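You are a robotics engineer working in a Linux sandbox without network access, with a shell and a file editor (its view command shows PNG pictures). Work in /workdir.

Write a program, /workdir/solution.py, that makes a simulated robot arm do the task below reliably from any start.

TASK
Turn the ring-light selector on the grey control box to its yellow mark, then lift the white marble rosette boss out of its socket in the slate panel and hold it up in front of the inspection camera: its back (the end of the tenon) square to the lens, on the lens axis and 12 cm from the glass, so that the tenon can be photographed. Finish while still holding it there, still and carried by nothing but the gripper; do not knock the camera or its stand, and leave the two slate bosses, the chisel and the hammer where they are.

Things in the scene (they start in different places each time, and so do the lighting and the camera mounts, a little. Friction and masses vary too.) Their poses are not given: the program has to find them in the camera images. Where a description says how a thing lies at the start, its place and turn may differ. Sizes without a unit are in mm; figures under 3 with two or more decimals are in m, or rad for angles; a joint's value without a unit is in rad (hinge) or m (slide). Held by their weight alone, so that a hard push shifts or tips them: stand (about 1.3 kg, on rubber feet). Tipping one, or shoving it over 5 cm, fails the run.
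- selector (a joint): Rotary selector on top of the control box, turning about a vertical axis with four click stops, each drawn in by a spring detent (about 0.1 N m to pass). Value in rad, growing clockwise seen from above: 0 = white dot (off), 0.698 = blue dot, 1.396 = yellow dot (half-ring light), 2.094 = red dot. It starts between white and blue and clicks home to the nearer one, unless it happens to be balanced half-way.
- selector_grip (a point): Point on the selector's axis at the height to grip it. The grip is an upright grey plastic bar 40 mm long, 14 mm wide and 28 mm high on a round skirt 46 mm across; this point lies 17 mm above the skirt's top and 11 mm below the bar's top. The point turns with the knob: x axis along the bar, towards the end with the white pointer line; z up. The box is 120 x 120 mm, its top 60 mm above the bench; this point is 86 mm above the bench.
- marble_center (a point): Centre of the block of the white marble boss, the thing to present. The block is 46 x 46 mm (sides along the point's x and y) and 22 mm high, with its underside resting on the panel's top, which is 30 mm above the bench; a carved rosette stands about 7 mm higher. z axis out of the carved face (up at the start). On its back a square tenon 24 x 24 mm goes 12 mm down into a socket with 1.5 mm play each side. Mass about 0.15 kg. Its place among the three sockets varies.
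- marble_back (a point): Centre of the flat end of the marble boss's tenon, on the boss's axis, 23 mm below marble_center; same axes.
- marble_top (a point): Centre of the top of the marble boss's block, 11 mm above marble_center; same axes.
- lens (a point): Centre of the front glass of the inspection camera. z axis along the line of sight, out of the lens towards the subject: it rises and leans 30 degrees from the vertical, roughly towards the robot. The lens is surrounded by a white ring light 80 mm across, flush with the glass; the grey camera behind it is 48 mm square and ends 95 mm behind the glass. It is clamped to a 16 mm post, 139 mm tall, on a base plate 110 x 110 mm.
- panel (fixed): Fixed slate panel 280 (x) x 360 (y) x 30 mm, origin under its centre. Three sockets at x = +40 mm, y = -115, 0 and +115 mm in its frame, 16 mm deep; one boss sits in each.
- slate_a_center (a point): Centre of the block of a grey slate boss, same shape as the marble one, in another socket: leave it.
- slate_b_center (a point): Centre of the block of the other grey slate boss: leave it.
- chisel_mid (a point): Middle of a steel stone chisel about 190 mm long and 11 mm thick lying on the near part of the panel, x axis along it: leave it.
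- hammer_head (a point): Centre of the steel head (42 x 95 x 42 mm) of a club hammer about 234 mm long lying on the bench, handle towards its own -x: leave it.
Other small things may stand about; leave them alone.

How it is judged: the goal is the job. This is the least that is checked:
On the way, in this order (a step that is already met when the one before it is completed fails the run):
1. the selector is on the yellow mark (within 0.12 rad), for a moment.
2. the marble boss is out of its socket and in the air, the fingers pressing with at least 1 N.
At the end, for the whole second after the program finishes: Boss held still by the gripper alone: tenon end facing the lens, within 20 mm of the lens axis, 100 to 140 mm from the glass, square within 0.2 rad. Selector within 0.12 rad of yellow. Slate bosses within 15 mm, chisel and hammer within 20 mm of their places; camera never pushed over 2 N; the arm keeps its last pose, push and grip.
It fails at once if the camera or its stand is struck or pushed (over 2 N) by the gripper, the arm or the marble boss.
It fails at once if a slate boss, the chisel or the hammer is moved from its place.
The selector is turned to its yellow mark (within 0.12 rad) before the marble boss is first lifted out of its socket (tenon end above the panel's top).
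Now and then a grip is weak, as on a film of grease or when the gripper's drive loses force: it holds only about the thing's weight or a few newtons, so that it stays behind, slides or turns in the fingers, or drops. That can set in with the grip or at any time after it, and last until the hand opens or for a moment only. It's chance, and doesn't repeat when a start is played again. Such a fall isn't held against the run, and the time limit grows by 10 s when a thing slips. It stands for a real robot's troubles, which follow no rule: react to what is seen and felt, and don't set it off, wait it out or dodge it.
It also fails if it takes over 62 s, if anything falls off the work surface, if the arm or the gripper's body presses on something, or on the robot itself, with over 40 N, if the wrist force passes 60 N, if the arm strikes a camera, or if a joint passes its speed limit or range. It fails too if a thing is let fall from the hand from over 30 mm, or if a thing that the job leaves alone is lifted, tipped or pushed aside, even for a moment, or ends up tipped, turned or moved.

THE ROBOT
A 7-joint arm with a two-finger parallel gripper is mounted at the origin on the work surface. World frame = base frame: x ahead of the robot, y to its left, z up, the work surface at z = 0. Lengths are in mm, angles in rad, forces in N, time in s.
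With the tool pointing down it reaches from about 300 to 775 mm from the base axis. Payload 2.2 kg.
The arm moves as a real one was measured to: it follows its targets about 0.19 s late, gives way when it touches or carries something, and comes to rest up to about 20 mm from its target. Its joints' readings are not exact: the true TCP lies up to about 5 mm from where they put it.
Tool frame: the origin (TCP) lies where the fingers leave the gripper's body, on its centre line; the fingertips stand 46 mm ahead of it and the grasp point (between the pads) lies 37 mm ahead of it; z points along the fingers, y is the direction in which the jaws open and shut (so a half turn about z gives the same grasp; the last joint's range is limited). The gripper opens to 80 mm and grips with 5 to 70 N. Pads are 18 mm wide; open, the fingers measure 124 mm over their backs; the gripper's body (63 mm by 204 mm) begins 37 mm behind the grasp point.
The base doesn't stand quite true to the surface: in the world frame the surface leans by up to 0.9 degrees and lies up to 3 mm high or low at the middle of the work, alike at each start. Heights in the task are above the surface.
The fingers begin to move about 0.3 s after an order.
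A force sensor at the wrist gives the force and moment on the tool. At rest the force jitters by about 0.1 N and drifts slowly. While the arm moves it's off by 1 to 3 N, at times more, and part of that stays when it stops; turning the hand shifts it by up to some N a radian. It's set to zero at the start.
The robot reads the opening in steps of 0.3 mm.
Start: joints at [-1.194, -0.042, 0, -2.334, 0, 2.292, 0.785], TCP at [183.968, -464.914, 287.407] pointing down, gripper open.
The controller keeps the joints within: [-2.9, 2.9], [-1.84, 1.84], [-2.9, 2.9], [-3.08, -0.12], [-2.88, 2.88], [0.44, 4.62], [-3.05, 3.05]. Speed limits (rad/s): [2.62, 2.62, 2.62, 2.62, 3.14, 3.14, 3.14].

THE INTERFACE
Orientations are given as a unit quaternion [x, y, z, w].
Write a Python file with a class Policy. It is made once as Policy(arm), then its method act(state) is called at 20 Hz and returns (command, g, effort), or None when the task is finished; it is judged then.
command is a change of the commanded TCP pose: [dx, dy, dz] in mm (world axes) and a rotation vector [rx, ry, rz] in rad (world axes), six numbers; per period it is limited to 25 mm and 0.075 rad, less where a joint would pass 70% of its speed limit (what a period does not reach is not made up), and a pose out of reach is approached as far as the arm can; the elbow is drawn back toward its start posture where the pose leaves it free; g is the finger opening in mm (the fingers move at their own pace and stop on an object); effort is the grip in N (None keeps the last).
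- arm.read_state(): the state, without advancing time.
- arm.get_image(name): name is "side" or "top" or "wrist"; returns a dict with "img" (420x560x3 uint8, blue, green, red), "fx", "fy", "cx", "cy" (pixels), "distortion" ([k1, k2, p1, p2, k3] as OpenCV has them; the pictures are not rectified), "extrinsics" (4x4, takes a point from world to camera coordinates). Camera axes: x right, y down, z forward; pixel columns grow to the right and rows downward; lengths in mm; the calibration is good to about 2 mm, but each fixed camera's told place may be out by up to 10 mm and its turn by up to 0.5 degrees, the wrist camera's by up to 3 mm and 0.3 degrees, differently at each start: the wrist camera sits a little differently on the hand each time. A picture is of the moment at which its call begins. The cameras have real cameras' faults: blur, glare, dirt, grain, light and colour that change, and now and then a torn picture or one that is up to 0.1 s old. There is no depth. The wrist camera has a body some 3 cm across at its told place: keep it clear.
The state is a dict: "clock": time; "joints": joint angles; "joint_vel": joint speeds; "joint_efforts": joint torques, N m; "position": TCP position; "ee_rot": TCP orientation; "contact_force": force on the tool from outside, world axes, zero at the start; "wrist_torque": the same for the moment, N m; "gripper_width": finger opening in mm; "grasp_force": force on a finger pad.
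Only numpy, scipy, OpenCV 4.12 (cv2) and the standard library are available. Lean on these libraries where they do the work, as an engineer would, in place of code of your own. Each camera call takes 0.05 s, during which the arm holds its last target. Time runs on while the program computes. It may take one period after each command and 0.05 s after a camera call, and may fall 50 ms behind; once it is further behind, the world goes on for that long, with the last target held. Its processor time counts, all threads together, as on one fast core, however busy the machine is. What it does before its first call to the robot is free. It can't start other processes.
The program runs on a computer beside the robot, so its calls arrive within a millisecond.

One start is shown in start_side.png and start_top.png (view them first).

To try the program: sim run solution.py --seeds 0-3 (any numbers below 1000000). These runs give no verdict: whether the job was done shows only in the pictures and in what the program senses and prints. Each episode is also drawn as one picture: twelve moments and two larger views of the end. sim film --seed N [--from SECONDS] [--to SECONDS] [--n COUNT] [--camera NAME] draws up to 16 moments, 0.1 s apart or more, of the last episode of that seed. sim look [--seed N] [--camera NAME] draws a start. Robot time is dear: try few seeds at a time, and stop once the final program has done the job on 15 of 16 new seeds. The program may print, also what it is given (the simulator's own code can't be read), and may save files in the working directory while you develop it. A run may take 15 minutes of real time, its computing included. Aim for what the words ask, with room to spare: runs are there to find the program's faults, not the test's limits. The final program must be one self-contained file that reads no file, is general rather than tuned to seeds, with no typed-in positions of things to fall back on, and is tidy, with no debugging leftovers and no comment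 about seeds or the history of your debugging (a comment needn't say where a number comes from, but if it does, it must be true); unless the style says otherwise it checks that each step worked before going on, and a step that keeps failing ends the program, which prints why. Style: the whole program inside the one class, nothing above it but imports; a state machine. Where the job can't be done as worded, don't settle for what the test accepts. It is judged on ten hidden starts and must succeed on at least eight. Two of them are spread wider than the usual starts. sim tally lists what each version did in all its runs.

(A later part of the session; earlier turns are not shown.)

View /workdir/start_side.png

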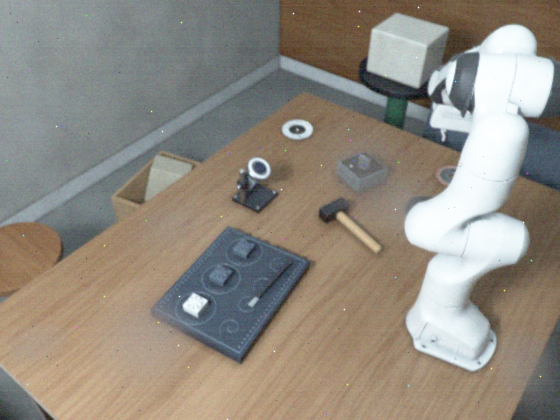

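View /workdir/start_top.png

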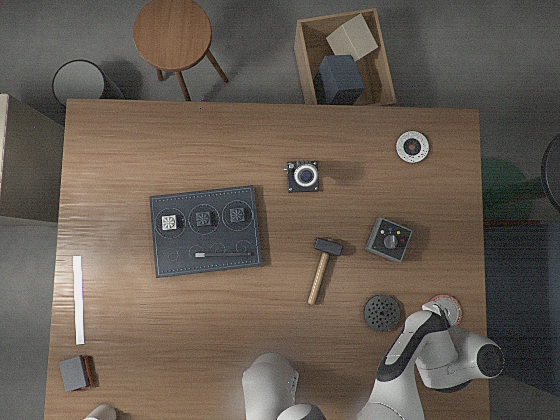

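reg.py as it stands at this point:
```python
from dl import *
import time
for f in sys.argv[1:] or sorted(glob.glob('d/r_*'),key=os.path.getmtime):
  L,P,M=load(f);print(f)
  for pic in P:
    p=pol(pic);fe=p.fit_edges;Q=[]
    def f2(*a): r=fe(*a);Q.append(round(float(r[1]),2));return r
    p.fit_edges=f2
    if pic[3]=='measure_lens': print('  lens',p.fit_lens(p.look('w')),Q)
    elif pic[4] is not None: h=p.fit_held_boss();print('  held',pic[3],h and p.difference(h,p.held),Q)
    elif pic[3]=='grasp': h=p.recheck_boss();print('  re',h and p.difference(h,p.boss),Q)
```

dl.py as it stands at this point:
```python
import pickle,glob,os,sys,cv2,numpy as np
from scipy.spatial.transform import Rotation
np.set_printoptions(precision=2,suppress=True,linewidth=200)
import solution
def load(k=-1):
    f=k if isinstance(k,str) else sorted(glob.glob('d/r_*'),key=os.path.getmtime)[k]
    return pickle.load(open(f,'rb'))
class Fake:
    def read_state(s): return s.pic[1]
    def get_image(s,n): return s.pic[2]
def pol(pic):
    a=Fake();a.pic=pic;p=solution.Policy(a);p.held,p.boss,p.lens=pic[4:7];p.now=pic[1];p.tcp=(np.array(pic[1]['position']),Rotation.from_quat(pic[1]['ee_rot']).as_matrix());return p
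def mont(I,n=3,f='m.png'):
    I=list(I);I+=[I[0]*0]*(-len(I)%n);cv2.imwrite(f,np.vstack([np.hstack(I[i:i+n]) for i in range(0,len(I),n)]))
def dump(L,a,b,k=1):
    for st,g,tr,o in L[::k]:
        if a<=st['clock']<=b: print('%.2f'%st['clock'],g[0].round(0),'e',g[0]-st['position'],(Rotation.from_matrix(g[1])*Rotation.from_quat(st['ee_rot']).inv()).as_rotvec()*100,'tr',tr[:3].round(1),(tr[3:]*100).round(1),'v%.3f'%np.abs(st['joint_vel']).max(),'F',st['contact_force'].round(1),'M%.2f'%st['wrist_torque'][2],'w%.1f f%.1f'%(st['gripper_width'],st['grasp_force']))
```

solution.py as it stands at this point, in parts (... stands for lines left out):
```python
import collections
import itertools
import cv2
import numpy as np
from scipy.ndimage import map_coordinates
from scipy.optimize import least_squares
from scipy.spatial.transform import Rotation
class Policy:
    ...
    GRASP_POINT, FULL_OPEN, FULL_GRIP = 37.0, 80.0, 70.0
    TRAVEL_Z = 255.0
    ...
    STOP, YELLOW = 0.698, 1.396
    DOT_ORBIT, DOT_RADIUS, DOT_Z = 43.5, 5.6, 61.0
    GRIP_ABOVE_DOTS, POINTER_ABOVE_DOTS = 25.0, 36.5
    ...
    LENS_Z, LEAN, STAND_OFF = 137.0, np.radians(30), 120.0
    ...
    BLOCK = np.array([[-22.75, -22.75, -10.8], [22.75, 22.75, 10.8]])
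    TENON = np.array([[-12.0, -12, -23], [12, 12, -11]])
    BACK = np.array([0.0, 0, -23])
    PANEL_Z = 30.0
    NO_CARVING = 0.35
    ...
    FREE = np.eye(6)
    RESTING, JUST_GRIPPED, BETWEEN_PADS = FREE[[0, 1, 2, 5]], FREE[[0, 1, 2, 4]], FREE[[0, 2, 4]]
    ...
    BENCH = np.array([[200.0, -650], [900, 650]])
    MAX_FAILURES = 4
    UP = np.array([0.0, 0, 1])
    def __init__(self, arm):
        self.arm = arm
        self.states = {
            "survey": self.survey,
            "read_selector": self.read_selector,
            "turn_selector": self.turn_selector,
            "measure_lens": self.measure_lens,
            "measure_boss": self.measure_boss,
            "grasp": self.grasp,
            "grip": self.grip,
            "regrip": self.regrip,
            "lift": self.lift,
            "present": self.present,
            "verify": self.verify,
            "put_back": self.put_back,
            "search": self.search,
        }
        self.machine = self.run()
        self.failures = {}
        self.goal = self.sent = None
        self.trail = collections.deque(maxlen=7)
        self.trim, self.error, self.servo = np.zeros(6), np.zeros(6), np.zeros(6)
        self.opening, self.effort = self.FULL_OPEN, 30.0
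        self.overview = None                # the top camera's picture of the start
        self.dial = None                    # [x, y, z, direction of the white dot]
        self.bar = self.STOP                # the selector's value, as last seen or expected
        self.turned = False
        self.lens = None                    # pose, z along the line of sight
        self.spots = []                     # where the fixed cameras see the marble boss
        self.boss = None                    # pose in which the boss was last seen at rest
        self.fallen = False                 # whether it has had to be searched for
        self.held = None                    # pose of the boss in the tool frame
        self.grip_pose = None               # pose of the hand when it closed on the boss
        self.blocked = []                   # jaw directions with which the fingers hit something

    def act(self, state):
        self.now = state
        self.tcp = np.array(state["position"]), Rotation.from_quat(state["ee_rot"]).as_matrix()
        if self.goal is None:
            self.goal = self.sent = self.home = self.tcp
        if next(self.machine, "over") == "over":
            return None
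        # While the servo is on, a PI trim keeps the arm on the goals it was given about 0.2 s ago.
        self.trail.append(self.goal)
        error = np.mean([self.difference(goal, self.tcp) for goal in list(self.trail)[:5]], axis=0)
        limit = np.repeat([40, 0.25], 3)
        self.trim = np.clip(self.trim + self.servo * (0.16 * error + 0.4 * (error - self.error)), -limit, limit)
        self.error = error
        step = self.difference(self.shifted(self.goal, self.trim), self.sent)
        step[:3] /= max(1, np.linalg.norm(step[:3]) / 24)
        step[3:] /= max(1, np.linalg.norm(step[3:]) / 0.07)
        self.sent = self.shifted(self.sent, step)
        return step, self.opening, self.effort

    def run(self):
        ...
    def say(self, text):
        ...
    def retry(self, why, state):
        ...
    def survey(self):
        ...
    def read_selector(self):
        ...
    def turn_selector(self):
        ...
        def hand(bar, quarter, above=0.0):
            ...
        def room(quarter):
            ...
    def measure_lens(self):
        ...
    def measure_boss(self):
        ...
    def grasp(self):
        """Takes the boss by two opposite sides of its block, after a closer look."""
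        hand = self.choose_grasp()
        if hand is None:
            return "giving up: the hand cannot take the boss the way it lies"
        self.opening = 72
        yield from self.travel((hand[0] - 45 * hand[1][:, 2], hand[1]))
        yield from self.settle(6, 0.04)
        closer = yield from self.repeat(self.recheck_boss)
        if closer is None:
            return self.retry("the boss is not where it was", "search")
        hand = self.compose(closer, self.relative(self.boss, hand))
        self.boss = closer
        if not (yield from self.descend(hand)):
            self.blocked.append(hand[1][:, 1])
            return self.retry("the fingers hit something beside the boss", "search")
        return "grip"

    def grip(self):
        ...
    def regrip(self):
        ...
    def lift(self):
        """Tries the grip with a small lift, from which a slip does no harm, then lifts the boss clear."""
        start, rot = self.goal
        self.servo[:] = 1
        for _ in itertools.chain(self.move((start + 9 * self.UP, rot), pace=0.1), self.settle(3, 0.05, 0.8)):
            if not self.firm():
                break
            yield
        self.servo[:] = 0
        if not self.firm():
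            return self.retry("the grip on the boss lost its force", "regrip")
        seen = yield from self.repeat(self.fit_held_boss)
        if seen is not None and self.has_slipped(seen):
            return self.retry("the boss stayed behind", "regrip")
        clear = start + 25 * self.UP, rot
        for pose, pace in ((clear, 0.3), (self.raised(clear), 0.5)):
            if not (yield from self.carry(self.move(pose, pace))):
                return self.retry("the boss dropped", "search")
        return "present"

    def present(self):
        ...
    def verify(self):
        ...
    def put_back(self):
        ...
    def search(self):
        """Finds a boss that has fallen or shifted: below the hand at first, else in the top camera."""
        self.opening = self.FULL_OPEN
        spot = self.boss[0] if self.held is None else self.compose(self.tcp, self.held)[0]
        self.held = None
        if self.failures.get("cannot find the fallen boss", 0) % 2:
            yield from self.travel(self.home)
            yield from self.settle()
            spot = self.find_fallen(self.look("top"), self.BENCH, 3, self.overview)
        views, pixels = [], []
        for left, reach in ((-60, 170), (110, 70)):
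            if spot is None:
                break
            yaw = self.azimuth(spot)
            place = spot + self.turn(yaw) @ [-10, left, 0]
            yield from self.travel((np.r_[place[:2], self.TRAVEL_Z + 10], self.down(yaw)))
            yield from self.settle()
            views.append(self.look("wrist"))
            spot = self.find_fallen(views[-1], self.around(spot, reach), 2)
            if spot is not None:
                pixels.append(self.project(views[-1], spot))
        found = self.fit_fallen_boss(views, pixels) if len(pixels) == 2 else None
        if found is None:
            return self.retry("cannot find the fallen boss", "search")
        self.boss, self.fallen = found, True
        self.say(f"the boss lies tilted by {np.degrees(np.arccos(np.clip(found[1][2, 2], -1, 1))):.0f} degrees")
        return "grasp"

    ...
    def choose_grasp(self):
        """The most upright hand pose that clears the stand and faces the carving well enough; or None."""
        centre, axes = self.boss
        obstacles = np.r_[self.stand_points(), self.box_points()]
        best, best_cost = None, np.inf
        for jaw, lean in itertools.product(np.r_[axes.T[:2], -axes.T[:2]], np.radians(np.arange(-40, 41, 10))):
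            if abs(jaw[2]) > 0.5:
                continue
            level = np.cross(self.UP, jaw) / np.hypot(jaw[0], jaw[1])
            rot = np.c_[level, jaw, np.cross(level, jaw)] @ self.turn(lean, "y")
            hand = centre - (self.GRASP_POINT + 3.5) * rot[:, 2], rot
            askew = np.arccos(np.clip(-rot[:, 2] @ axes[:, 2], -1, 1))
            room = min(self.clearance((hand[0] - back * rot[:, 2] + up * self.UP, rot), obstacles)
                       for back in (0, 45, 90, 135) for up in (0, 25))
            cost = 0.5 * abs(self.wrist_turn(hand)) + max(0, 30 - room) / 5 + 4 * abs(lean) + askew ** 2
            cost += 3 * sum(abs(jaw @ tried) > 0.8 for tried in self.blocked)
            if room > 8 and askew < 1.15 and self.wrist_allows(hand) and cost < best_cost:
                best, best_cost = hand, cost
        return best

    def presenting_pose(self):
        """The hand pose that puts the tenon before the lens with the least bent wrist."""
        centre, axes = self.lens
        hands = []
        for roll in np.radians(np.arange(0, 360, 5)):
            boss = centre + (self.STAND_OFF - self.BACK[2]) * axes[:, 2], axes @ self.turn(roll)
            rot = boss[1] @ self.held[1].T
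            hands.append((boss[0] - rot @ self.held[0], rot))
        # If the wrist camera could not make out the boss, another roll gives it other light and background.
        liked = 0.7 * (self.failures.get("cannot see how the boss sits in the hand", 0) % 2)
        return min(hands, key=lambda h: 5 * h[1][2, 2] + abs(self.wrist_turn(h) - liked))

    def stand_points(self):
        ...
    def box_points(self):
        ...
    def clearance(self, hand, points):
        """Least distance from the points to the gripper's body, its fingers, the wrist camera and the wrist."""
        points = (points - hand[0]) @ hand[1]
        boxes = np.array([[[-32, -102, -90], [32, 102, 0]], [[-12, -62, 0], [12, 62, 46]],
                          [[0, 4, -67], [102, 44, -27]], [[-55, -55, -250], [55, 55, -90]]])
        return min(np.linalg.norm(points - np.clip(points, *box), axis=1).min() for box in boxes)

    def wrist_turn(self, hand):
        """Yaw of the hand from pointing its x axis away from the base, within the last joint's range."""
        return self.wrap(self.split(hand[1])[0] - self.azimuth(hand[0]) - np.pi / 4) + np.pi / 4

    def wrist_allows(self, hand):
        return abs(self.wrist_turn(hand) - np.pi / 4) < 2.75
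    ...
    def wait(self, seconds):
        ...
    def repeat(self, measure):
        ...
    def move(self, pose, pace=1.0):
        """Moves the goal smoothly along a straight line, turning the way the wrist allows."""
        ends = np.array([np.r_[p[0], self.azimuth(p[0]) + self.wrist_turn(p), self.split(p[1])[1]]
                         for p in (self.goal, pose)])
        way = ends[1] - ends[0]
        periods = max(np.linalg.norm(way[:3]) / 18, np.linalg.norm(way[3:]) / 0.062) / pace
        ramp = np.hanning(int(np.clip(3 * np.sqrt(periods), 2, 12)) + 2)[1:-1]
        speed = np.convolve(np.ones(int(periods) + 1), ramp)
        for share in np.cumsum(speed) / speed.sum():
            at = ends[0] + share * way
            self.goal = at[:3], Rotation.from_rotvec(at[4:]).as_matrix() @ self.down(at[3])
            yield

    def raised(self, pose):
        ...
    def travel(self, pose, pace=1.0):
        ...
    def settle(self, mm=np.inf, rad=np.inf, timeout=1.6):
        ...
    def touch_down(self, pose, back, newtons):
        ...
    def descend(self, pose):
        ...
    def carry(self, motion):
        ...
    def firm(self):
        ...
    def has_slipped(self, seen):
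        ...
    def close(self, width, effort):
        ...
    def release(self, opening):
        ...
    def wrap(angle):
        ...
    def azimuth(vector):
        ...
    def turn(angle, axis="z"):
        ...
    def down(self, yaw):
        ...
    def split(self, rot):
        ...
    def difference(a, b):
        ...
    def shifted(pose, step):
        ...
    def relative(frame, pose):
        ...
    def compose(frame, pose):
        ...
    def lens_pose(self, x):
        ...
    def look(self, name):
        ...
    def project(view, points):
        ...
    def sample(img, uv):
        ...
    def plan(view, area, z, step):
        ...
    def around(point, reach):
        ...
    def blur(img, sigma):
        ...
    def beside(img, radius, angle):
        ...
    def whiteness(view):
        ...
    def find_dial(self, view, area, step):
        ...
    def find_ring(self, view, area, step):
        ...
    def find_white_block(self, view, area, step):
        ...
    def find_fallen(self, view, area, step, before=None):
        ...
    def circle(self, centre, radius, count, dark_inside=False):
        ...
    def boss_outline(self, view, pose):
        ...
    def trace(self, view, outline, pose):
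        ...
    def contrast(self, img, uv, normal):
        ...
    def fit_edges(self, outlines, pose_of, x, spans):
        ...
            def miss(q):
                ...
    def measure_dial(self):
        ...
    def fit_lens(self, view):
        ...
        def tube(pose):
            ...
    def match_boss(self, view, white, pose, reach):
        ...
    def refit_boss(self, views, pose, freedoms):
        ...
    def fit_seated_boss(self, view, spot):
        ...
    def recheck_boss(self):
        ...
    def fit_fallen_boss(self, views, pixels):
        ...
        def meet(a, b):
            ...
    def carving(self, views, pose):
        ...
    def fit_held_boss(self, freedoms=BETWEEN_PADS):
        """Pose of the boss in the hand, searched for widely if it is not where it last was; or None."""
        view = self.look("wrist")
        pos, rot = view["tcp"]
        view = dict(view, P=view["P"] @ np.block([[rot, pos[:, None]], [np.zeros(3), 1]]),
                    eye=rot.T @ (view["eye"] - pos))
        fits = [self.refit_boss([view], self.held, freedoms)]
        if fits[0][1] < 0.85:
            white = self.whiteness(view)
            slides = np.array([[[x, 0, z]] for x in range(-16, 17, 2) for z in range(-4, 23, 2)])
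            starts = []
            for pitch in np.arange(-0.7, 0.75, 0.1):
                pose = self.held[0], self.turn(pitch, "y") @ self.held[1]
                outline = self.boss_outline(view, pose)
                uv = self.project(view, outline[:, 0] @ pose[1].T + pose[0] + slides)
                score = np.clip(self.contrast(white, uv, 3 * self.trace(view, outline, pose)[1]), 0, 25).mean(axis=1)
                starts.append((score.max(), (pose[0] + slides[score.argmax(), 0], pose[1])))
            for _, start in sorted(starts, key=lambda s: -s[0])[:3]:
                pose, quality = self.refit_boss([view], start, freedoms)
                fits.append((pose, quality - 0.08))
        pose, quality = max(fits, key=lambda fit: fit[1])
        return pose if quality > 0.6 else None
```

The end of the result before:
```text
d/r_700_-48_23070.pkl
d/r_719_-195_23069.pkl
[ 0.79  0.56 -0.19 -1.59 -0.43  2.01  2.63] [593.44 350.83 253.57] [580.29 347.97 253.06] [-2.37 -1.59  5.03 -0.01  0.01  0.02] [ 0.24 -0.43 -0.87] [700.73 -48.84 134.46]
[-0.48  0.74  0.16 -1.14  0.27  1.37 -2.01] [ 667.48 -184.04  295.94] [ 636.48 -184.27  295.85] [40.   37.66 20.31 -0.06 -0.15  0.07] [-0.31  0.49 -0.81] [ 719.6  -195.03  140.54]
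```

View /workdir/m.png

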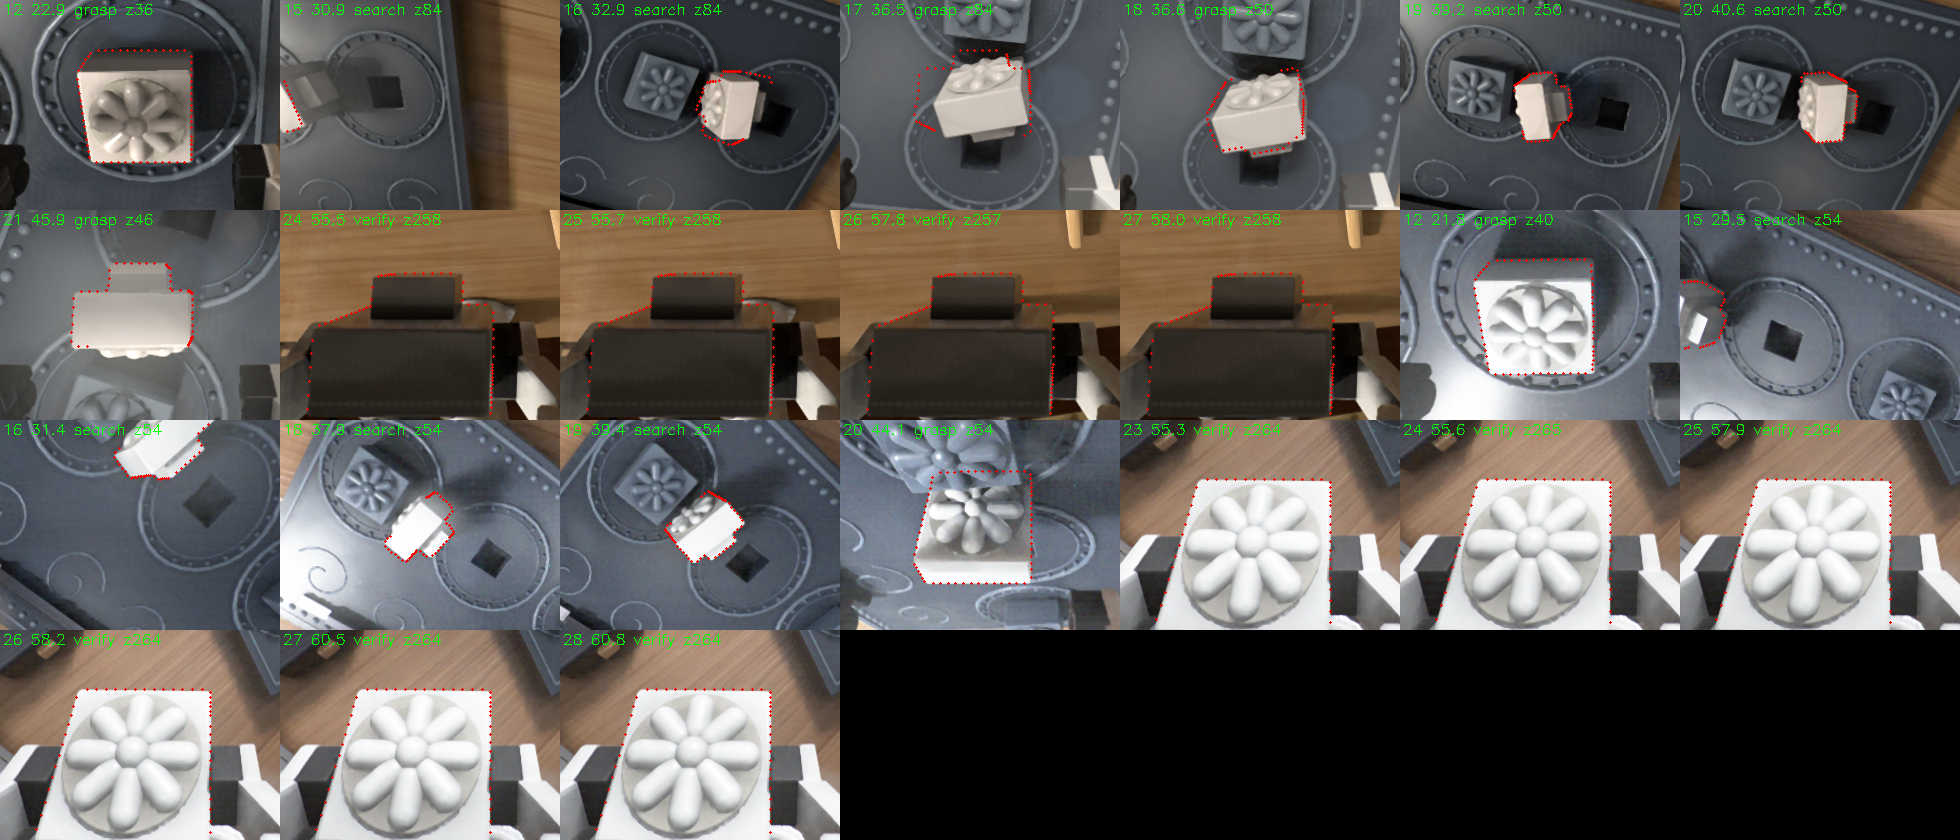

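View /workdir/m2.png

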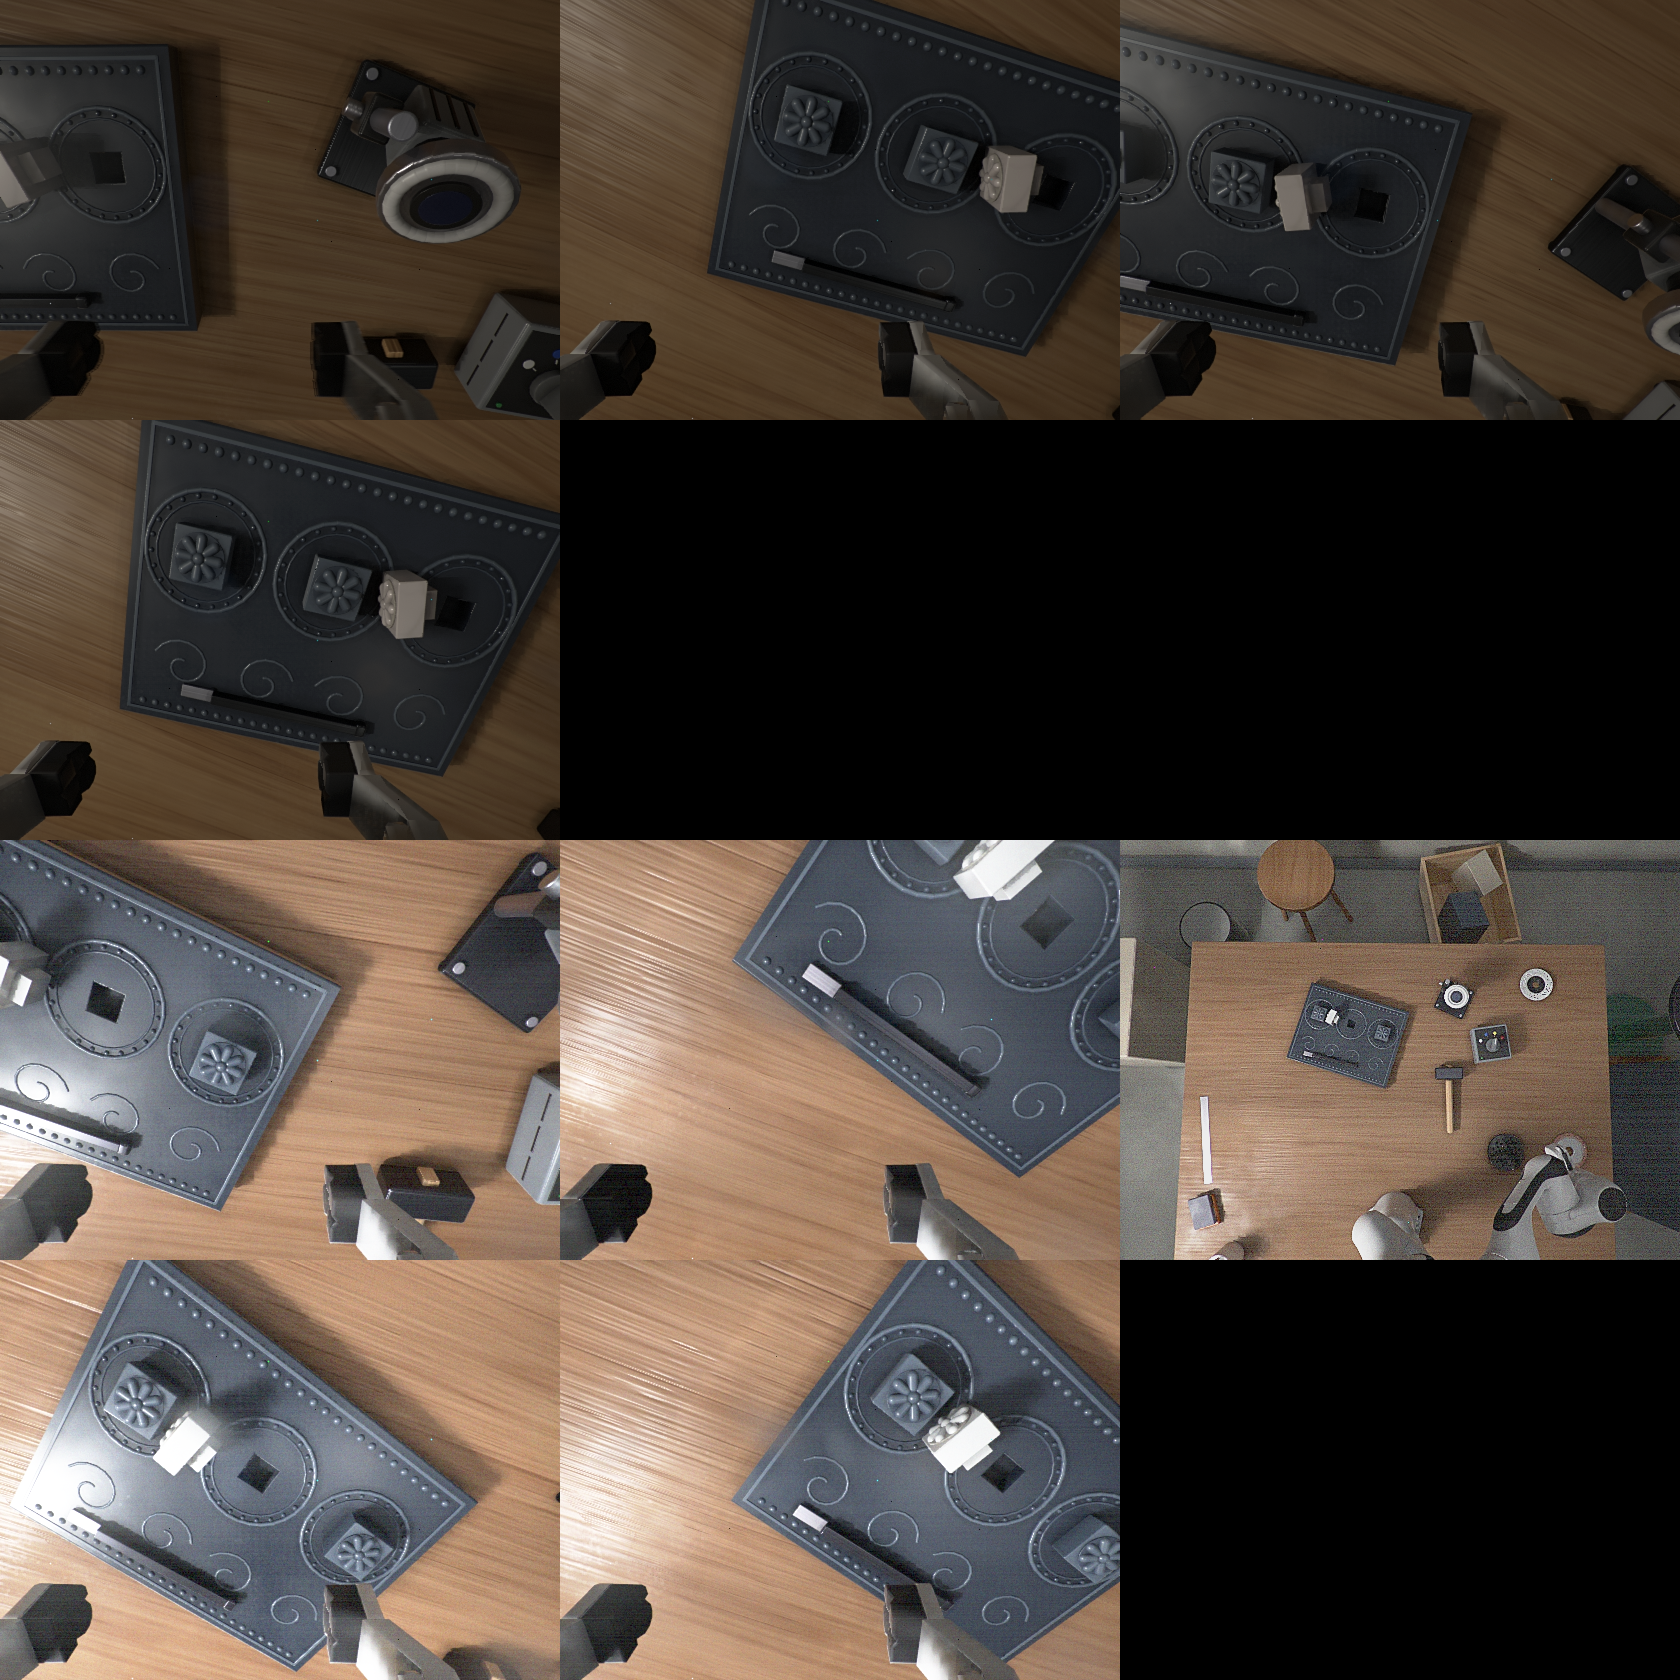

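```bash
cd /workdir; python3 reg.py d/r_700_-48_23070.pkl | grep held; python3 - <<'E'
from dl import *
L,P,M=load('d/r_719_-195_23069.pkl')
for st,g,tr,o in L[::8]:
    if st['clock']>39: print('%.1f'%st['clock'],g[0].round(),(g[0]-st['position']).round(),tr[:3].round(),g[1][:,2],st['joints'])
E
```

```text
  held grip [ 1.45  0.   -2.39 -0.    0.01 -0.  ] [0.82, 0.84, 0.68, 0.86]
  held lift [-0.07  0.    0.63  0.   -0.    0.  ] [0.94]
  held grip None [0.56, 0.58, 0.58, 0.56]
  held lift [-0.03  0.   -0.02 -0.    0.    0.  ] [0.81, 0.81, 0.75, 0.81]
  held verify None [0.5, 0.58, 0.55, 0.41]
  held verify None [0.46, 0.5, 0.64, 0.48]
  held verify None [0.52, 0.6, 0.61, 0.55]
  held verify None [0.58, 0.59, 0.6, 0.57]
39.3 [612. 326. 265.] [-3.  0. -6.] [-3.  0. 13.] [ 0.  0. -1.] [ 0.34  0.54  0.18 -1.56 -0.08  2.1   0.96]
40.9 [631. 326. 263.] [17.  0. -7.] [-3.  0. 13.] [-0.04 -0.09 -0.99] [ 0.36  0.54  0.15 -1.56 -0.07  2.1   0.96]
41.2 [681. 326. 258.] [ 47.   8. -19.] [-3.  0. 13.] [-0.14 -0.32 -0.94] [ 0.4   0.68  0.12 -1.28 -0.17  1.8   0.7 ]
41.6 [712. 326. 255.] [64. 32. 66.] [-3.  0. 13.] [-0.2  -0.46 -0.87] [ 0.49  1.05 -0.02 -0.83 -0.18  1.43  0.38]
42.0 [704. 307. 219.] [ 32.  -3. -46.] [-3.  0. 13.] [-0.2  -0.46 -0.87] [ 0.54  1.1  -0.14 -0.57 -0.12  1.35  0.24]
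42.5 [683. 260. 130.] [  5. -26. -66.] [-3.  0. 13.] [-0.2  -0.46 -0.87] [ 0.54  0.97 -0.16 -0.98 -0.12  1.69  0.24]
42.9 [683. 259. 128.] [35. 14.  7.] [ 3.  3. 14.] [-0.2  -0.46 -0.87] [ 0.53  0.92 -0.16 -1.26 -0.13  1.85  0.24]
43.2 [683. 259. 128.] [ 25.   9. -13.] [40. 18.  0.] [-0.2  -0.46 -0.87] [ 0.53  0.96 -0.16 -1.14 -0.17  1.74  0.19]
43.6 [683. 259. 128.] [ 6. -3. 13.] [40. 12. 10.] [-0.2  -0.46 -0.87] [ 0.53  1.17 -0.17 -0.83 -0.18  1.6   0.14]
44.0 [683. 259. 128.] [ 1. -0. -4.] [40. 13.  8.] [-0.2  -0.46 -0.87] [ 0.52  1.18 -0.17 -0.77 -0.18  1.55  0.12]
44.5 [681. 254. 116.] [ -0.  -5. -11.] [40. 13.  6.] [-0.2  -0.46 -0.87] [ 0.52  1.19 -0.17 -0.76 -0.18  1.55  0.11]
44.9 [677. 245.  97.] [-3. -4. -4.] [38.  9.  5.] [-0.2  -0.46 -0.87] [ 0.51  1.19 -0.18 -0.83 -0.18  1.62  0.11]
45.3 [676. 244.  93.] [-2.  1. -1.] [37. 13. 13.] [-0.2  -0.46 -0.87] [ 0.51  1.17 -0.18 -0.89 -0.18  1.66  0.11]
45.7 [675. 242.  90.] [ 1.  0. -2.] [36. 14.  7.] [-0.2  -0.46 -0.87] [ 0.51  1.15 -0.18 -0.94 -0.18  1.68  0.11]
46.1 [675. 242.  90.] [2. 1. 2.] [39. 16. 10.] [-0.2  -0.46 -0.87] [ 0.52  1.15 -0.18 -0.95 -0.18  1.69  0.11]
46.5 [675. 242.  90.] [1. 1. 1.] [39. 16. 10.] [-0.2  -0.46 -0.87] [ 0.52  1.15 -0.18 -0.95 -0.19  1.69  0.11]
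46.9 [675. 242.  90.] [1. 1. 1.] [39. 16. 10.] [-0.2  -0.46 -0.87] [ 0.52  1.15 -0.18 -0.95 -0.19  1.69  0.11]
47.4 [674. 241.  96.] [-0. -0.  8.] [40. 17. 13.] [-0.2  -0.46 -0.87] [ 0.52  1.15 -0.18 -0.95 -0.19  1.69  0.11]
47.8 [674. 241.  98.] [-3. -2. -1.] [37. 15. 14.] [-0.2  -0.46 -0.87] [ 0.52  1.13 -0.18 -0.95 -0.19  1.69  0.11]
48.2 [674. 241.  98.] [-1. -0.  1.] [35. 13. 15.] [-0.2  -0.46 -0.87] [ 0.52  1.13 -0.18 -0.95 -0.19  1.69  0.11]
48.8 [674. 241. 114.] [-1.  0. 12.] [35. 13. 15.] [-0.2  -0.46 -0.87] [ 0.52  1.12 -0.18 -0.95 -0.19  1.68  0.11]
49.2 [680. 255. 140.] [ 5. 12. 23.] [35. 13. 15.] [-0.2  -0.46 -0.87] [ 0.52  1.1  -0.18 -0.96 -0.19  1.66  0.11]
49.6 [694. 286. 199.] [17. 25. 26.] [35. 13. 15.] [-0.2  -0.46 -0.87] [ 0.53  1.13 -0.18 -0.75 -0.19  1.46  0.11]
50.0 [705. 312. 250.] [29. 32. 28.] [35. 13. 15.] [-0.2  -0.46 -0.87] [ 0.57  1.2  -0.29 -0.53 -0.09  1.32  0.07]
50.4 [707. 314. 255.] [36. 19.  8.] [35. 13. 15.] [-0.2  -0.45 -0.87] [ 0.6   1.19 -0.35 -0.48 -0.06  1.28  0.07]
50.8 [702. 257. 260.] [ 26. -24.  12.] [35. 13. 15.] [-0.22 -0.35 -0.91] [ 0.61  1.11 -0.35 -0.64 -0.06  1.36  0.02]
51.2 [695. 172. 267.] [ 18. -25.   8.] [35. 13. 15.] [-0.24 -0.19 -0.95] [ 0.51  0.85 -0.28 -1.04 -0.04  1.53 -0.26]
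51.6 [689.  87. 274.] [ 25. -23.   8.] [35. 13. 15.] [-0.26 -0.02 -0.96] [ 0.33  0.7  -0.21 -1.27  0.02  1.59 -0.61]
52.0 [682.   2. 281.] [ 27. -22.  11.] [35. 13. 15.] [-0.28  0.15 -0.95] [ 0.14  0.64 -0.15 -1.34  0.1   1.59 -0.98]
52.4 [675. -83. 288.] [ 37. -22.  12.] [35. 13. 15.] [-0.3   0.31 -0.9 ] [-0.06  0.63 -0.09 -1.33  0.16  1.49 -1.35]
52.8 [ 669. -164.  294.] [ 44. -22.   3.] [35. 13. 15.] [-0.31  0.46 -0.83] [-0.25  0.71 -0.04 -1.17  0.19  1.3  -1.68]
53.2 [ 667. -184.  296.] [46. 21.  2.] [35. 13. 15.] [-0.31  0.49 -0.81] [-0.4   0.9   0.03 -0.85  0.2   1.08 -1.89]
53.6 [ 667. -184.  296.] [39. 21.  4.] [40. 26. 17.] [-0.31  0.49 -0.81] [-0.41  0.96  0.06 -0.75  0.2   1.04 -1.9 ]
54.0 [ 667. -184.  296.] [23.  9.  1.] [40. 40. 23.] [-0.31  0.49 -0.81] [-0.44  0.84  0.11 -0.96  0.27  1.25 -1.98]
54.4 [ 667. -184.  296.] [28. -1. -1.] [40. 38. 18.] [-0.31  0.49 -0.81] [-0.45  0.76  0.13 -1.09  0.27  1.34 -2.  ]
54.8 [ 667. -184.  296.] [30.  1.  1.] [40. 40. 22.] [-0.31  0.49 -0.81] [-0.47  0.75  0.14 -1.12  0.28  1.36 -2.01]
55.2 [ 667. -184.  296.] [30. -1. -1.] [40. 39. 19.] [-0.31  0.49 -0.81] [-0.47  0.74  0.15 -1.14  0.28  1.37 -2.01]
55.6 [ 667. -184.  296.] [31. -1. -0.] [40. 39. 19.] [-0.31  0.49 -0.81] [-0.48  0.74  0.15 -1.14  0.28  1.37 -2.01]
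56.1 [ 667. -184.  296.] [31. -1. -0.] [40. 39. 19.] [-0.31  0.49 -0.81] [-0.48  0.74  0.16 -1.14  0.28  1.37 -2.01]
56.5 [ 667. -184.  296.] [30. -1. -0.] [40. 38. 19.] [-0.31  0.49 -0.81] [-0.48  0.74  0.16 -1.14  0.28  1.37 -2.01]
56.9 [ 667. -184.  296.] [31. -0.  0.] [40. 37. 19.] [-0.31  0.49 -0.81] [-0.48  0.74  0.16 -1.14  0.27  1.37 -2.01]
57.3 [ 667. -184.  296.] [31.  0.  0.] [40. 38. 19.] [-0.31  0.49 -0.81] [-0.48  0.74  0.16 -1.14  0.27  1.37 -2.01]
57.7 [ 667. -184.  296.] [31.  0.  0.] [40. 38. 20.] [-0.31  0.49 -0.81] [-0.48  0.74  0.16 -1.14  0.27  1.37 -2.01]
58.1 [ 667. -184.  296.] [31.  0.  0.] [40. 38. 20.] [-0.31  0.49 -0.81] [-0.48  0.74  0.16 -1.14  0.27  1.37 -2.01]
58.6 [ 667. -184.  296.] [31. -0.  0.] [40. 38. 20.] [-0.31  0.49 -0.81] [-0.48  0.74  0.16 -1.14  0.27  1.37 -2.01]
59.0 [ 667. -184.  296.] [31. -0.  0.] [40. 38. 20.] [-0.31  0.49 -0.81] [-0.48  0.74  0.16 -1.14  0.27  1.37 -2.01]
59.4 [ 667. -184.  296.] [31. -0.  0.] [40. 38. 20.] [-0.31  0.49 -0.81] [-0.48  0.74  0.16 -1.14  0.27  1.37 -2.01]
59.8 [ 667. -184.  296.] [31. -0.  0.] [40. 38. 20.] [-0.31  0.49 -0.81] [-0.48  0.74  0.16 -1.14  0.27  1.37 -2.01]
60.2 [ 667. -184.  296.] [31.  0.  0.] [40. 38. 20.] [-0.31  0.49 -0.81] [-0.48  0.74  0.16 -1.14  0.27  1.37 -2.01]
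60.6 [ 667. -184.  296.] [31.  0.  0.] [40. 38. 20.] [-0.31  0.49 -0.81] [-0.48  0.74  0.16 -1.14  0.27  1.37 -2.01]
```

```bash
cd /workdir; python3 - <<'E'
s=open('solution.py').read()
def between(a,b,new):
    global s
    i=s.index(a);j=s.index(b,i) if b else len(s);s=s[:i]+new+s[j:]
def rep(a,b):
    global s
    assert a in s,a
    s=s.replace(a,b)
rep('''        limit = np.repeat([40, 0.25], 3)
        self.trim = np.clip(self.trim + self.servo * (0.16 * error + 0.4 * (error - self.error)), -limit, limit)
''','''        self.trim = self.trim + self.servo * (0.16 * error + 0.4 * (error - self.error))
''')
rep("    # Hand\n","    # Arm and hand\n    SHOULDER, WRIST_REACH = np.array([0.0, 0, 333]), 703.0\n")
rep('''    def wrist_turn(''','''    def overreach(self, hand):
        """The shift by which a hand pose lies beyond the arm's reach; zero if it is within."""
        along = hand[1][:, 2]
        flange = hand[0] - 173 * along - self.SHOULDER
        outward = flange - (flange @ along) * along
        wrist = flange - 88 * outward / np.linalg.norm(outward)
        return wrist * max(0, 1 - self.WRIST_REACH / np.linalg.norm(wrist))

    def wrist_turn(''')
rep('''            self.goal = at[:3], Rotation.from_rotvec(at[4:]).as_matrix() @ self.down(at[3])
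''','''            rot = Rotation.from_rotvec(at[4:]).as_matrix() @ self.down(at[3])
            self.goal = at[:3] - self.overreach((at[:3], rot)), rot
''')
rep('"""Moves the goal smoothly along a straight line, turning the way the wrist allows."""','"""Moves the goal smoothly along a straight line, within reach, turning the way the wrist allows."""')
rep("            cost += 3 * sum(","            cost += np.linalg.norm(self.overreach(hand)) + 3 * sum(")
rep("key=lambda h: 5 * h[1][2, 2] + abs(self.wrist_turn(h) - liked))","key=lambda h: 5 * h[1][2, 2] + abs(self.wrist_turn(h) - liked)\n                   + np.linalg.norm(self.overreach(h)))")
rep('''            if not self.firm():
                self.effort = self.FULL_GRIP
''','''            if self.now["grasp_force"] > 1:
                self.last_felt = self.compose(self.tcp, self.held)[0]
            if not self.firm():
                self.effort = self.FULL_GRIP
''')
rep('''        spot = self.boss[0] if self.held is None else self.compose(self.tcp, self.held)[0]
        self.held = None
''','''        spot, self.held = self.last_felt, None
''')
rep('''        hand = self.choose_grasp()
''','''        self.last_felt = self.boss[0]
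        hand = self.choose_grasp()
''')
rep("        self.grip_pose = None  ","        self.last_felt = None               # where it was last known to be\n        self.grip_pose = None  ")
between("        views, pixels = [], []","        if found is None:",'''        views, pixels = [], []
        for left, reach in ((25, 180), (-50, 70), (100, 70)):
            if spot is None:
                break
            yaw = self.azimuth(spot)
            place = spot + self.turn(yaw) @ [-10, left, 0]
            yield from self.travel((np.r_[place[:2], self.TRAVEL_Z + 15], self.down(yaw)))
            yield from self.settle()
            views.append(self.look("wrist"))
            spot = self.find_fallen(views[-1], self.around(spot, reach), 2)
            if spot is not None:
                pixels.append(self.project(views[-1], spot))
        found = self.fit_fallen_boss(views[1:], pixels[1:]) if len(pixels) == 3 else None
''')
rep('''        return pose if quality > 0.6 else None
''','''        if quality > 0.6:
            return pose
        # In deep shade the outline is faint: enough to confirm the last pose, but not to change it.
        return self.held if fits[0][1] > 0.42 and not self.has_slipped(fits[0][0]) else None
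''')
rep('''            return "giving up: the hand cannot take the boss the way it lies"''','''            return "giving up: the boss lies face down or hemmed in, so it cannot be taken fit for presenting"''')
open('solution.py','w').write(s)
E
python3 reg.py d/r_700_-48_23070.pkl d/r_674_-215_22063.pkl| grep held; awk 'length>120' solution.py; sed -n 1,330p solution.py
```

```text
  held grip [ 1.45  0.   -2.39 -0.    0.01 -0.  ] [0.82, 0.84, 0.68, 0.86]
  held lift [-0.07  0.    0.63  0.   -0.    0.  ] [0.94]
  held grip None [0.56, 0.58, 0.58, 0.56]
  held lift [-0.03  0.   -0.02 -0.    0.    0.  ] [0.81, 0.81, 0.75, 0.81]
  held verify None [0.5, 0.58, 0.55, 0.41]
  held verify None [0.46, 0.5, 0.64, 0.48]
  held verify [0. 0. 0. 0. 0. 0.] [0.52, 0.6, 0.61, 0.55]
  held verify [0. 0. 0. 0. 0. 0.] [0.58, 0.59, 0.6, 0.57]
  held grasp [ 1.86  0.   -3.37 -0.   -0.   -0.  ] [0.77, 0.77, 0.77, 0.77]
  held lift [-4.24  0.    8.7   0.   -0.03  0.  ] [0.73, 0.73, 0.73, 0.73]
  held lift [0. 0. 0. 0. 0. 0.] [0.53, 0.44, 0.47, 0.65]
  held present [0. 0. 0. 0. 0. 0.] [0.49, 0.43, 0.56, 0.57]
  held present None [0.43, 0.51, 0.57, 0.59]
                                    lambda x: self.shifted(pose, x @ freedoms), np.zeros(len(freedoms)), (8, 6, 4, 3, 2))
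        (_, pixel), rot = max(((self.match_boss(view, white, (centre, r), 20), r) for r in turns), key=lambda m: m[0][0])
import collections
import itertools

import cv2
import numpy as np
from scipy.ndimage import map_coordinates
from scipy.optimize import least_squares
from scipy.spatial.transform import Rotation


class Policy:
    """Turns the selector to yellow, then presents the marble boss to the inspection camera.

    A state machine: each state is a generator that yields once per control period and returns
    the name of the next state. A pose is a (position, rotation matrix) pair; mm, rad, N, s.
    """

    # Arm and hand
    SHOULDER, WRIST_REACH = np.array([0.0, 0, 333]), 703.0
    GRASP_POINT, FULL_OPEN, FULL_GRIP = 37.0, 80.0, 70.0
    TRAVEL_Z = 255.0
    # Selector
    STOP, YELLOW = 0.698, 1.396
    DOT_ORBIT, DOT_RADIUS, DOT_Z = 43.5, 5.6, 61.0
    GRIP_ABOVE_DOTS, POINTER_ABOVE_DOTS = 25.0, 36.5
    # Inspection camera
    LENS_Z, LEAN, STAND_OFF = 137.0, np.radians(30), 120.0
    # Boss, about the centre of its block; rounded edges make the block look a little under size
    BLOCK = np.array([[-22.75, -22.75, -10.8], [22.75, 22.75, 10.8]])
    TENON = np.array([[-12.0, -12, -23], [12, 12, -11]])
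    BACK = np.array([0.0, 0, -23])
    PANEL_Z = 30.0
    NO_CARVING = 0.35
    # Ways in which a fit may move the boss, as rows of [shift, rotation vector]
    FREE = np.eye(6)
    RESTING, JUST_GRIPPED, BETWEEN_PADS = FREE[[0, 1, 2, 5]], FREE[[0, 1, 2, 4]], FREE[[0, 2, 4]]
    # Area of the bench that is searched
    BENCH = np.array([[200.0, -650], [900, 650]])
    MAX_FAILURES = 4
    UP = np.array([0.0, 0, 1])

    def __init__(self, arm):
        self.arm = arm
        self.states = {
            "survey": self.survey,
            "read_selector": self.read_selector,
            "turn_selector": self.turn_selector,
            "measure_lens": self.measure_lens,
            "measure_boss": self.measure_boss,
            "grasp": self.grasp,
            "grip": self.grip,
            "regrip": self.regrip,
            "lift": self.lift,
            "present": self.present,
            "verify": self.verify,
            "put_back": self.put_back,
            "search": self.search,
        }
        self.machine = self.run()
        self.failures = {}
        self.goal = self.sent = None
        self.trail = collections.deque(maxlen=7)
        self.trim, self.error, self.servo = np.zeros(6), np.zeros(6), np.zeros(6)
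        self.opening, self.effort = self.FULL_OPEN, 30.0
        self.overview = None                # the top camera's picture of the start
        self.dial = None                    # [x, y, z, direction of the white dot]
        self.bar = self.STOP                # the selector's value, as last seen or expected
        self.turned = False
        self.lens = None                    # pose, z along the line of sight
        self.spots = []                     # where the fixed cameras see the marble boss
        self.boss = None                    # pose in which the boss was last seen at rest
        self.fallen = False                 # whether it has had to be searched for
        self.held = None                    # pose of the boss in the tool frame
        self.last_felt = None               # where it was last known to be
        self.grip_pose = None               # pose of the hand when it closed on the boss
        self.blocked = []                   # jaw directions with which the fingers hit something

    def act(self, state):
        self.now = state
        self.tcp = np.array(state["position"]), Rotation.from_quat(state["ee_rot"]).as_matrix()
        if self.goal is None:
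            self.goal = self.sent = self.home = self.tcp
        if next(self.machine, "over") == "over":
            return None
        # While the servo is on, a PI trim keeps the arm on the goals it was given about 0.2 s ago.
        self.trail.append(self.goal)
        error = np.mean([self.difference(goal, self.tcp) for goal in list(self.trail)[:5]], axis=0)
        self.trim = self.trim + self.servo * (0.16 * error + 0.4 * (error - self.error))
        self.error = error
        step = self.difference(self.shifted(self.goal, self.trim), self.sent)
        step[:3] /= max(1, np.linalg.norm(step[:3]) / 24)
        step[3:] /= max(1, np.linalg.norm(step[3:]) / 0.07)
        self.sent = self.shifted(self.sent, step)
        return step, self.opening, self.effort

    def run(self):
        name = "survey"
        while name in self.states:
            self.say(name)
            name = yield from self.states[name]()
        self.say(name)

    def say(self, text):
        print(f"{self.now['clock']:5.1f} s  {text}")

    def retry(self, why, state):
        """Goes on with `state`, or ends the program if the same thing keeps failing."""
        self.failures[why] = self.failures.get(why, 0) + 1
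        if self.failures[why] >= self.MAX_FAILURES:
            return f"giving up: {why}"
        self.say(why)
        return state

    # ------------------------------------------------------------------ states

    def survey(self):
        """Finds the selector, the lens and the marble boss roughly in the fixed cameras."""
        views = []
        for name in ("top", "side"):
            shots = []
            for _ in range(3):
                shots.append(self.look(name))
                yield
            views.append(dict(shots[0], lab=np.median([shot["lab"] for shot in shots], axis=0)))
        self.overview = views[0]
        self.dial, dial_score = self.find_dial(self.overview, self.BENCH, 3)
        rings = [ring for ring, score in (self.find_ring(view, self.BENCH, 3) for view in views) if score > 15]
        blocks = sorted((self.find_white_block(view, self.BENCH, 3) for view in views), key=lambda b: -b[1])
        self.spots = [spot for spot, score in blocks if score > 5]
        if dial_score < 6 or not rings or not self.spots:
            return self.retry("the fixed cameras do not show the box, the lens and the boss", "survey")
        self.lens = self.lens_pose(np.r_[rings[0], self.azimuth(-rings[0])])
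        return "read_selector"

    def read_selector(self):
        """Measures the dial and its pointer from above."""
        centre = self.dial[:3]
        tries = self.failures.get("cannot read the selector", 0)
        yaw = self.dial[3] - self.bar + 0.5 * (-1) ** tries * np.ceil(tries / 2)
        yield from self.travel((centre + [0, 0, 135], self.down(yaw)))
        self.opening = self.FULL_OPEN
        yield from self.settle()
        if not (yield from self.repeat(self.measure_dial)):
            return self.retry("cannot read the selector", "read_selector")
        self.say(f"selector at {self.bar:.2f} rad")
        if abs(self.bar - self.YELLOW) < 0.08:
            return "measure_lens"
        if self.turned:
            return self.retry("the selector is not on yellow", "turn_selector")
        return "turn_selector"

    def turn_selector(self):
        """Grips the bar, across it or end to end as the stand allows, and turns it to yellow."""
        def hand(bar, quarter, above=0.0):
            height = self.GRIP_ABOVE_DOTS + self.GRASP_POINT + above
            return self.dial[:3] + height * self.UP, self.down(self.dial[3] - bar + quarter * np.pi / 2)

        def room(quarter):
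            sweep = [hand(bar, quarter) for bar in np.linspace(self.bar, self.YELLOW, 6)]
            return min(min(self.clearance(p, self.stand_points()), 18) if self.wrist_allows(p) else -100 for p in sweep)

        quarter = max((0, 1, -1), key=room)
        if room(quarter) < 4:
            return "giving up: no room for the hand between the selector and the camera"
        width = 40 if quarter else 14
        self.opening = width + 26
        yield from self.move(hand(self.bar, quarter, 36))
        yield from self.settle(6, 0.04)
        self.measure_dial()
        if not (yield from self.descend(hand(self.bar, quarter))):
            return self.retry("the fingers hit something above the selector", "read_selector")
        gripped = yield from self.close(width, 30)
        if gripped:
            yield from self.move(hand(self.YELLOW, quarter), pace=0.5)
            yield from self.settle(rad=0.035)
            self.turned = True
            self.bar = self.YELLOW
        yield from self.release(width + 26)
        if not gripped:
            return self.retry("no grip on the selector", "read_selector")
        return "read_selector"

    def measure_lens(self):
        """Measures the lens from several places until two measurements agree."""
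        centre = self.lens[0]
        yaw = self.azimuth(centre)
        found = []
        for ahead, left in ((-30, -20), (-30, 65), (-10, 20), (-50, 25), (-20, -50)):
            place = centre + self.turn(yaw) @ [ahead, left, 0]
            yield from self.travel((np.r_[place[:2], centre[2] + 165], self.down(yaw)))
            yield from self.settle()
            fit = yield from self.repeat(lambda: self.fit_lens(self.look("wrist")))
            if fit is None:
                continue
            for other in found:
                swing = self.wrap(other[3] - fit[3])
                if np.linalg.norm(other[:3] - fit[:3]) < 8 and abs(swing) < 0.12:
                    self.lens = self.lens_pose(np.r_[(other[:3] + fit[:3]) / 2, fit[3] + swing / 2])
                    return "measure_boss"
            found.append(fit)
        return "giving up: cannot measure the lens"

    def measure_boss(self):
        """Measures the boss in its socket, trying other places and sides if it does not show."""
        tries = self.failures.get("cannot see the boss", 0)
        spot = self.spots[tries % len(self.spots)]
        yaw = self.azimuth(spot) + (0, 0.8, -0.8, 1.6)[tries]
        place = spot + self.turn(yaw) @ [-25, 20, 0]
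        yield from self.travel((np.r_[place[:2], 215], self.down(yaw)))
        yield from self.settle()
        self.boss = yield from self.repeat(lambda: self.fit_seated_boss(self.look("wrist"), spot))
        if self.boss is None:
            return self.retry("cannot see the boss", "measure_boss")
        return "grasp"

    def grasp(self):
        """Takes the boss by two opposite sides of its block, after a closer look."""
        self.last_felt = self.boss[0]
        hand = self.choose_grasp()
        if hand is None:
            return "giving up: the boss lies face down or hemmed in, so it cannot be taken fit for presenting"
        self.opening = 72
        yield from self.travel((hand[0] - 45 * hand[1][:, 2], hand[1]))
        yield from self.settle(6, 0.04)
        closer = yield from self.repeat(self.recheck_boss)
        if closer is None:
            return self.retry("the boss is not where it was", "search")
        hand = self.compose(closer, self.relative(self.boss, hand))
        self.boss = closer
        if not (yield from self.descend(hand)):
            self.blocked.append(hand[1][:, 1])
            return self.retry("the fingers hit something beside the boss", "search")
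        return "grip"

    def grip(self):
        """Closes the fingers on the boss and notes how it sits between them."""
        firm = yield from self.close(46, 45)
        self.goal, self.trim = self.tcp, self.difference(self.sent, self.tcp)
        self.grip_pose = self.tcp
        if not firm:
            return self.retry("no firm grip on the boss", "regrip")
        centre, axes = self.relative(self.tcp, self.boss)
        gripped = max(np.r_[axes.T, -axes.T], key=lambda axis: axis[1])
        squared_by_pads = Rotation.align_vectors([0, 1, 0], gripped)[0].as_matrix()
        self.held = centre, squared_by_pads @ axes
        seen = yield from self.repeat(lambda: self.fit_held_boss(self.JUST_GRIPPED))
        if seen is not None and np.linalg.norm(seen[0] - self.held[0]) < 8:
            self.held = seen
        return "lift"

    def regrip(self):
        """Lowers the hand to where it gripped and opens it; grips there again if the boss lies as before."""
        if self.tcp[0][2] > self.grip_pose[0][2] + 1.5:
            yield from self.touch_down(self.grip_pose, self.UP, 5)
        else:
            self.goal = self.grip_pose
        yield from self.release(72)
        self.held = None
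        seen = yield from self.repeat(self.recheck_boss)
        in_reach = np.linalg.norm(self.tcp[0] - self.grip_pose[0]) < 4.5
        return "grip" if in_reach and seen is not None and np.linalg.norm(seen[0] - self.boss[0]) < 5 else "grasp"

    def lift(self):
        """Tries the grip with a small lift, from which a slip does no harm, then lifts the boss clear."""
        start, rot = self.goal
        self.servo[:] = 1
        for _ in itertools.chain(self.move((start + 9 * self.UP, rot), pace=0.1), self.settle(3, 0.05, 0.8)):
            if not self.firm():
                break
            yield
        self.servo[:] = 0
        if not self.firm():
            return self.retry("the grip on the boss lost its force", "regrip")
        seen = yield from self.repeat(self.fit_held_boss)
        if seen is not None and self.has_slipped(seen):
            return self.retry("the boss stayed behind", "regrip")
        clear = start + 25 * self.UP, rot
        for pose, pace in ((clear, 0.3), (self.raised(clear), 0.5)):
            if not (yield from self.carry(self.move(pose, pace))):
                return self.retry("the boss dropped", "search")
        return "present"

    def present(self):
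        """Brings the tenon before the lens."""
        motion = itertools.chain(self.move(self.presenting_pose(), pace=0.6), self.settle(3, 0.02))
        if not (yield from self.carry(motion)):
            return self.retry("the boss dropped", "search")
        return "verify"

    def verify(self):
        """Checks twice, at rest, that the boss sits in the hand as thought and is where it should be."""
        for _ in range(2):
            if not (yield from self.carry(self.wait(0.3))):
                return self.retry("the boss dropped", "search")
            seen = yield from self.repeat(self.fit_held_boss)
            if seen is None:
                why = "cannot see how the boss sits in the hand"
                return self.retry(why, "put_back" if self.failures.get(why) == 1 else "present")
            if self.has_slipped(seen):
                self.held, self.effort = seen, self.FULL_GRIP
                again = "the boss shifted in the hand" in self.failures
                loose = np.linalg.norm(seen[0] - [0, 0, self.GRASP_POINT]) > 16
                return self.retry("the boss shifted in the hand", "put_back" if again or loose else "present")
        boss = self.relative(self.lens, self.compose(self.tcp, seen))
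        back = boss[0] + boss[1] @ self.BACK
        off_axis, skew = np.hypot(back[0], back[1]), np.arccos(min(boss[1][2, 2], 1))
        self.say(f"tenon {back[2]:.0f} mm from the glass, {off_axis:.0f} mm off its axis, {skew:.2f} rad from square")
        if off_axis > 8 or abs(back[2] - self.STAND_OFF) > 8 or skew > 0.1:
            return self.retry("the boss is not in place before the lens", "present")
        if not (yield from self.carry(self.wait(0.1))):
            return self.retry("the boss dropped", "search")
        return "done"

    def put_back(self):
        """Sets the boss down where it was taken from and opens the hand, for a fresh grip."""
        hand = self.compose(self.boss, self.relative(self.held, (np.zeros(3), np.eye(3))))
        if np.linalg.norm(hand[0] - self.goal[0]) > 25:
            motion = itertools.chain(self.travel((hand[0] + 25 * self.UP, hand[1]), pace=0.6), self.settle(2, 0.02))
            if not (yield from self.carry(motion)):
                return self.retry("the boss dropped", "search")
        yield from self.touch_down(hand, self.UP, 5)
        yield from self.release(72)
        self.held = None
        return "grasp"

    def search(self):
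        """Finds a boss that has fallen or shifted: below the hand at first, else in the top camera."""
        self.opening = self.FULL_OPEN
        spot, self.held = self.last_felt, None
        if self.failures.get("cannot find the fallen boss", 0) % 2:
```

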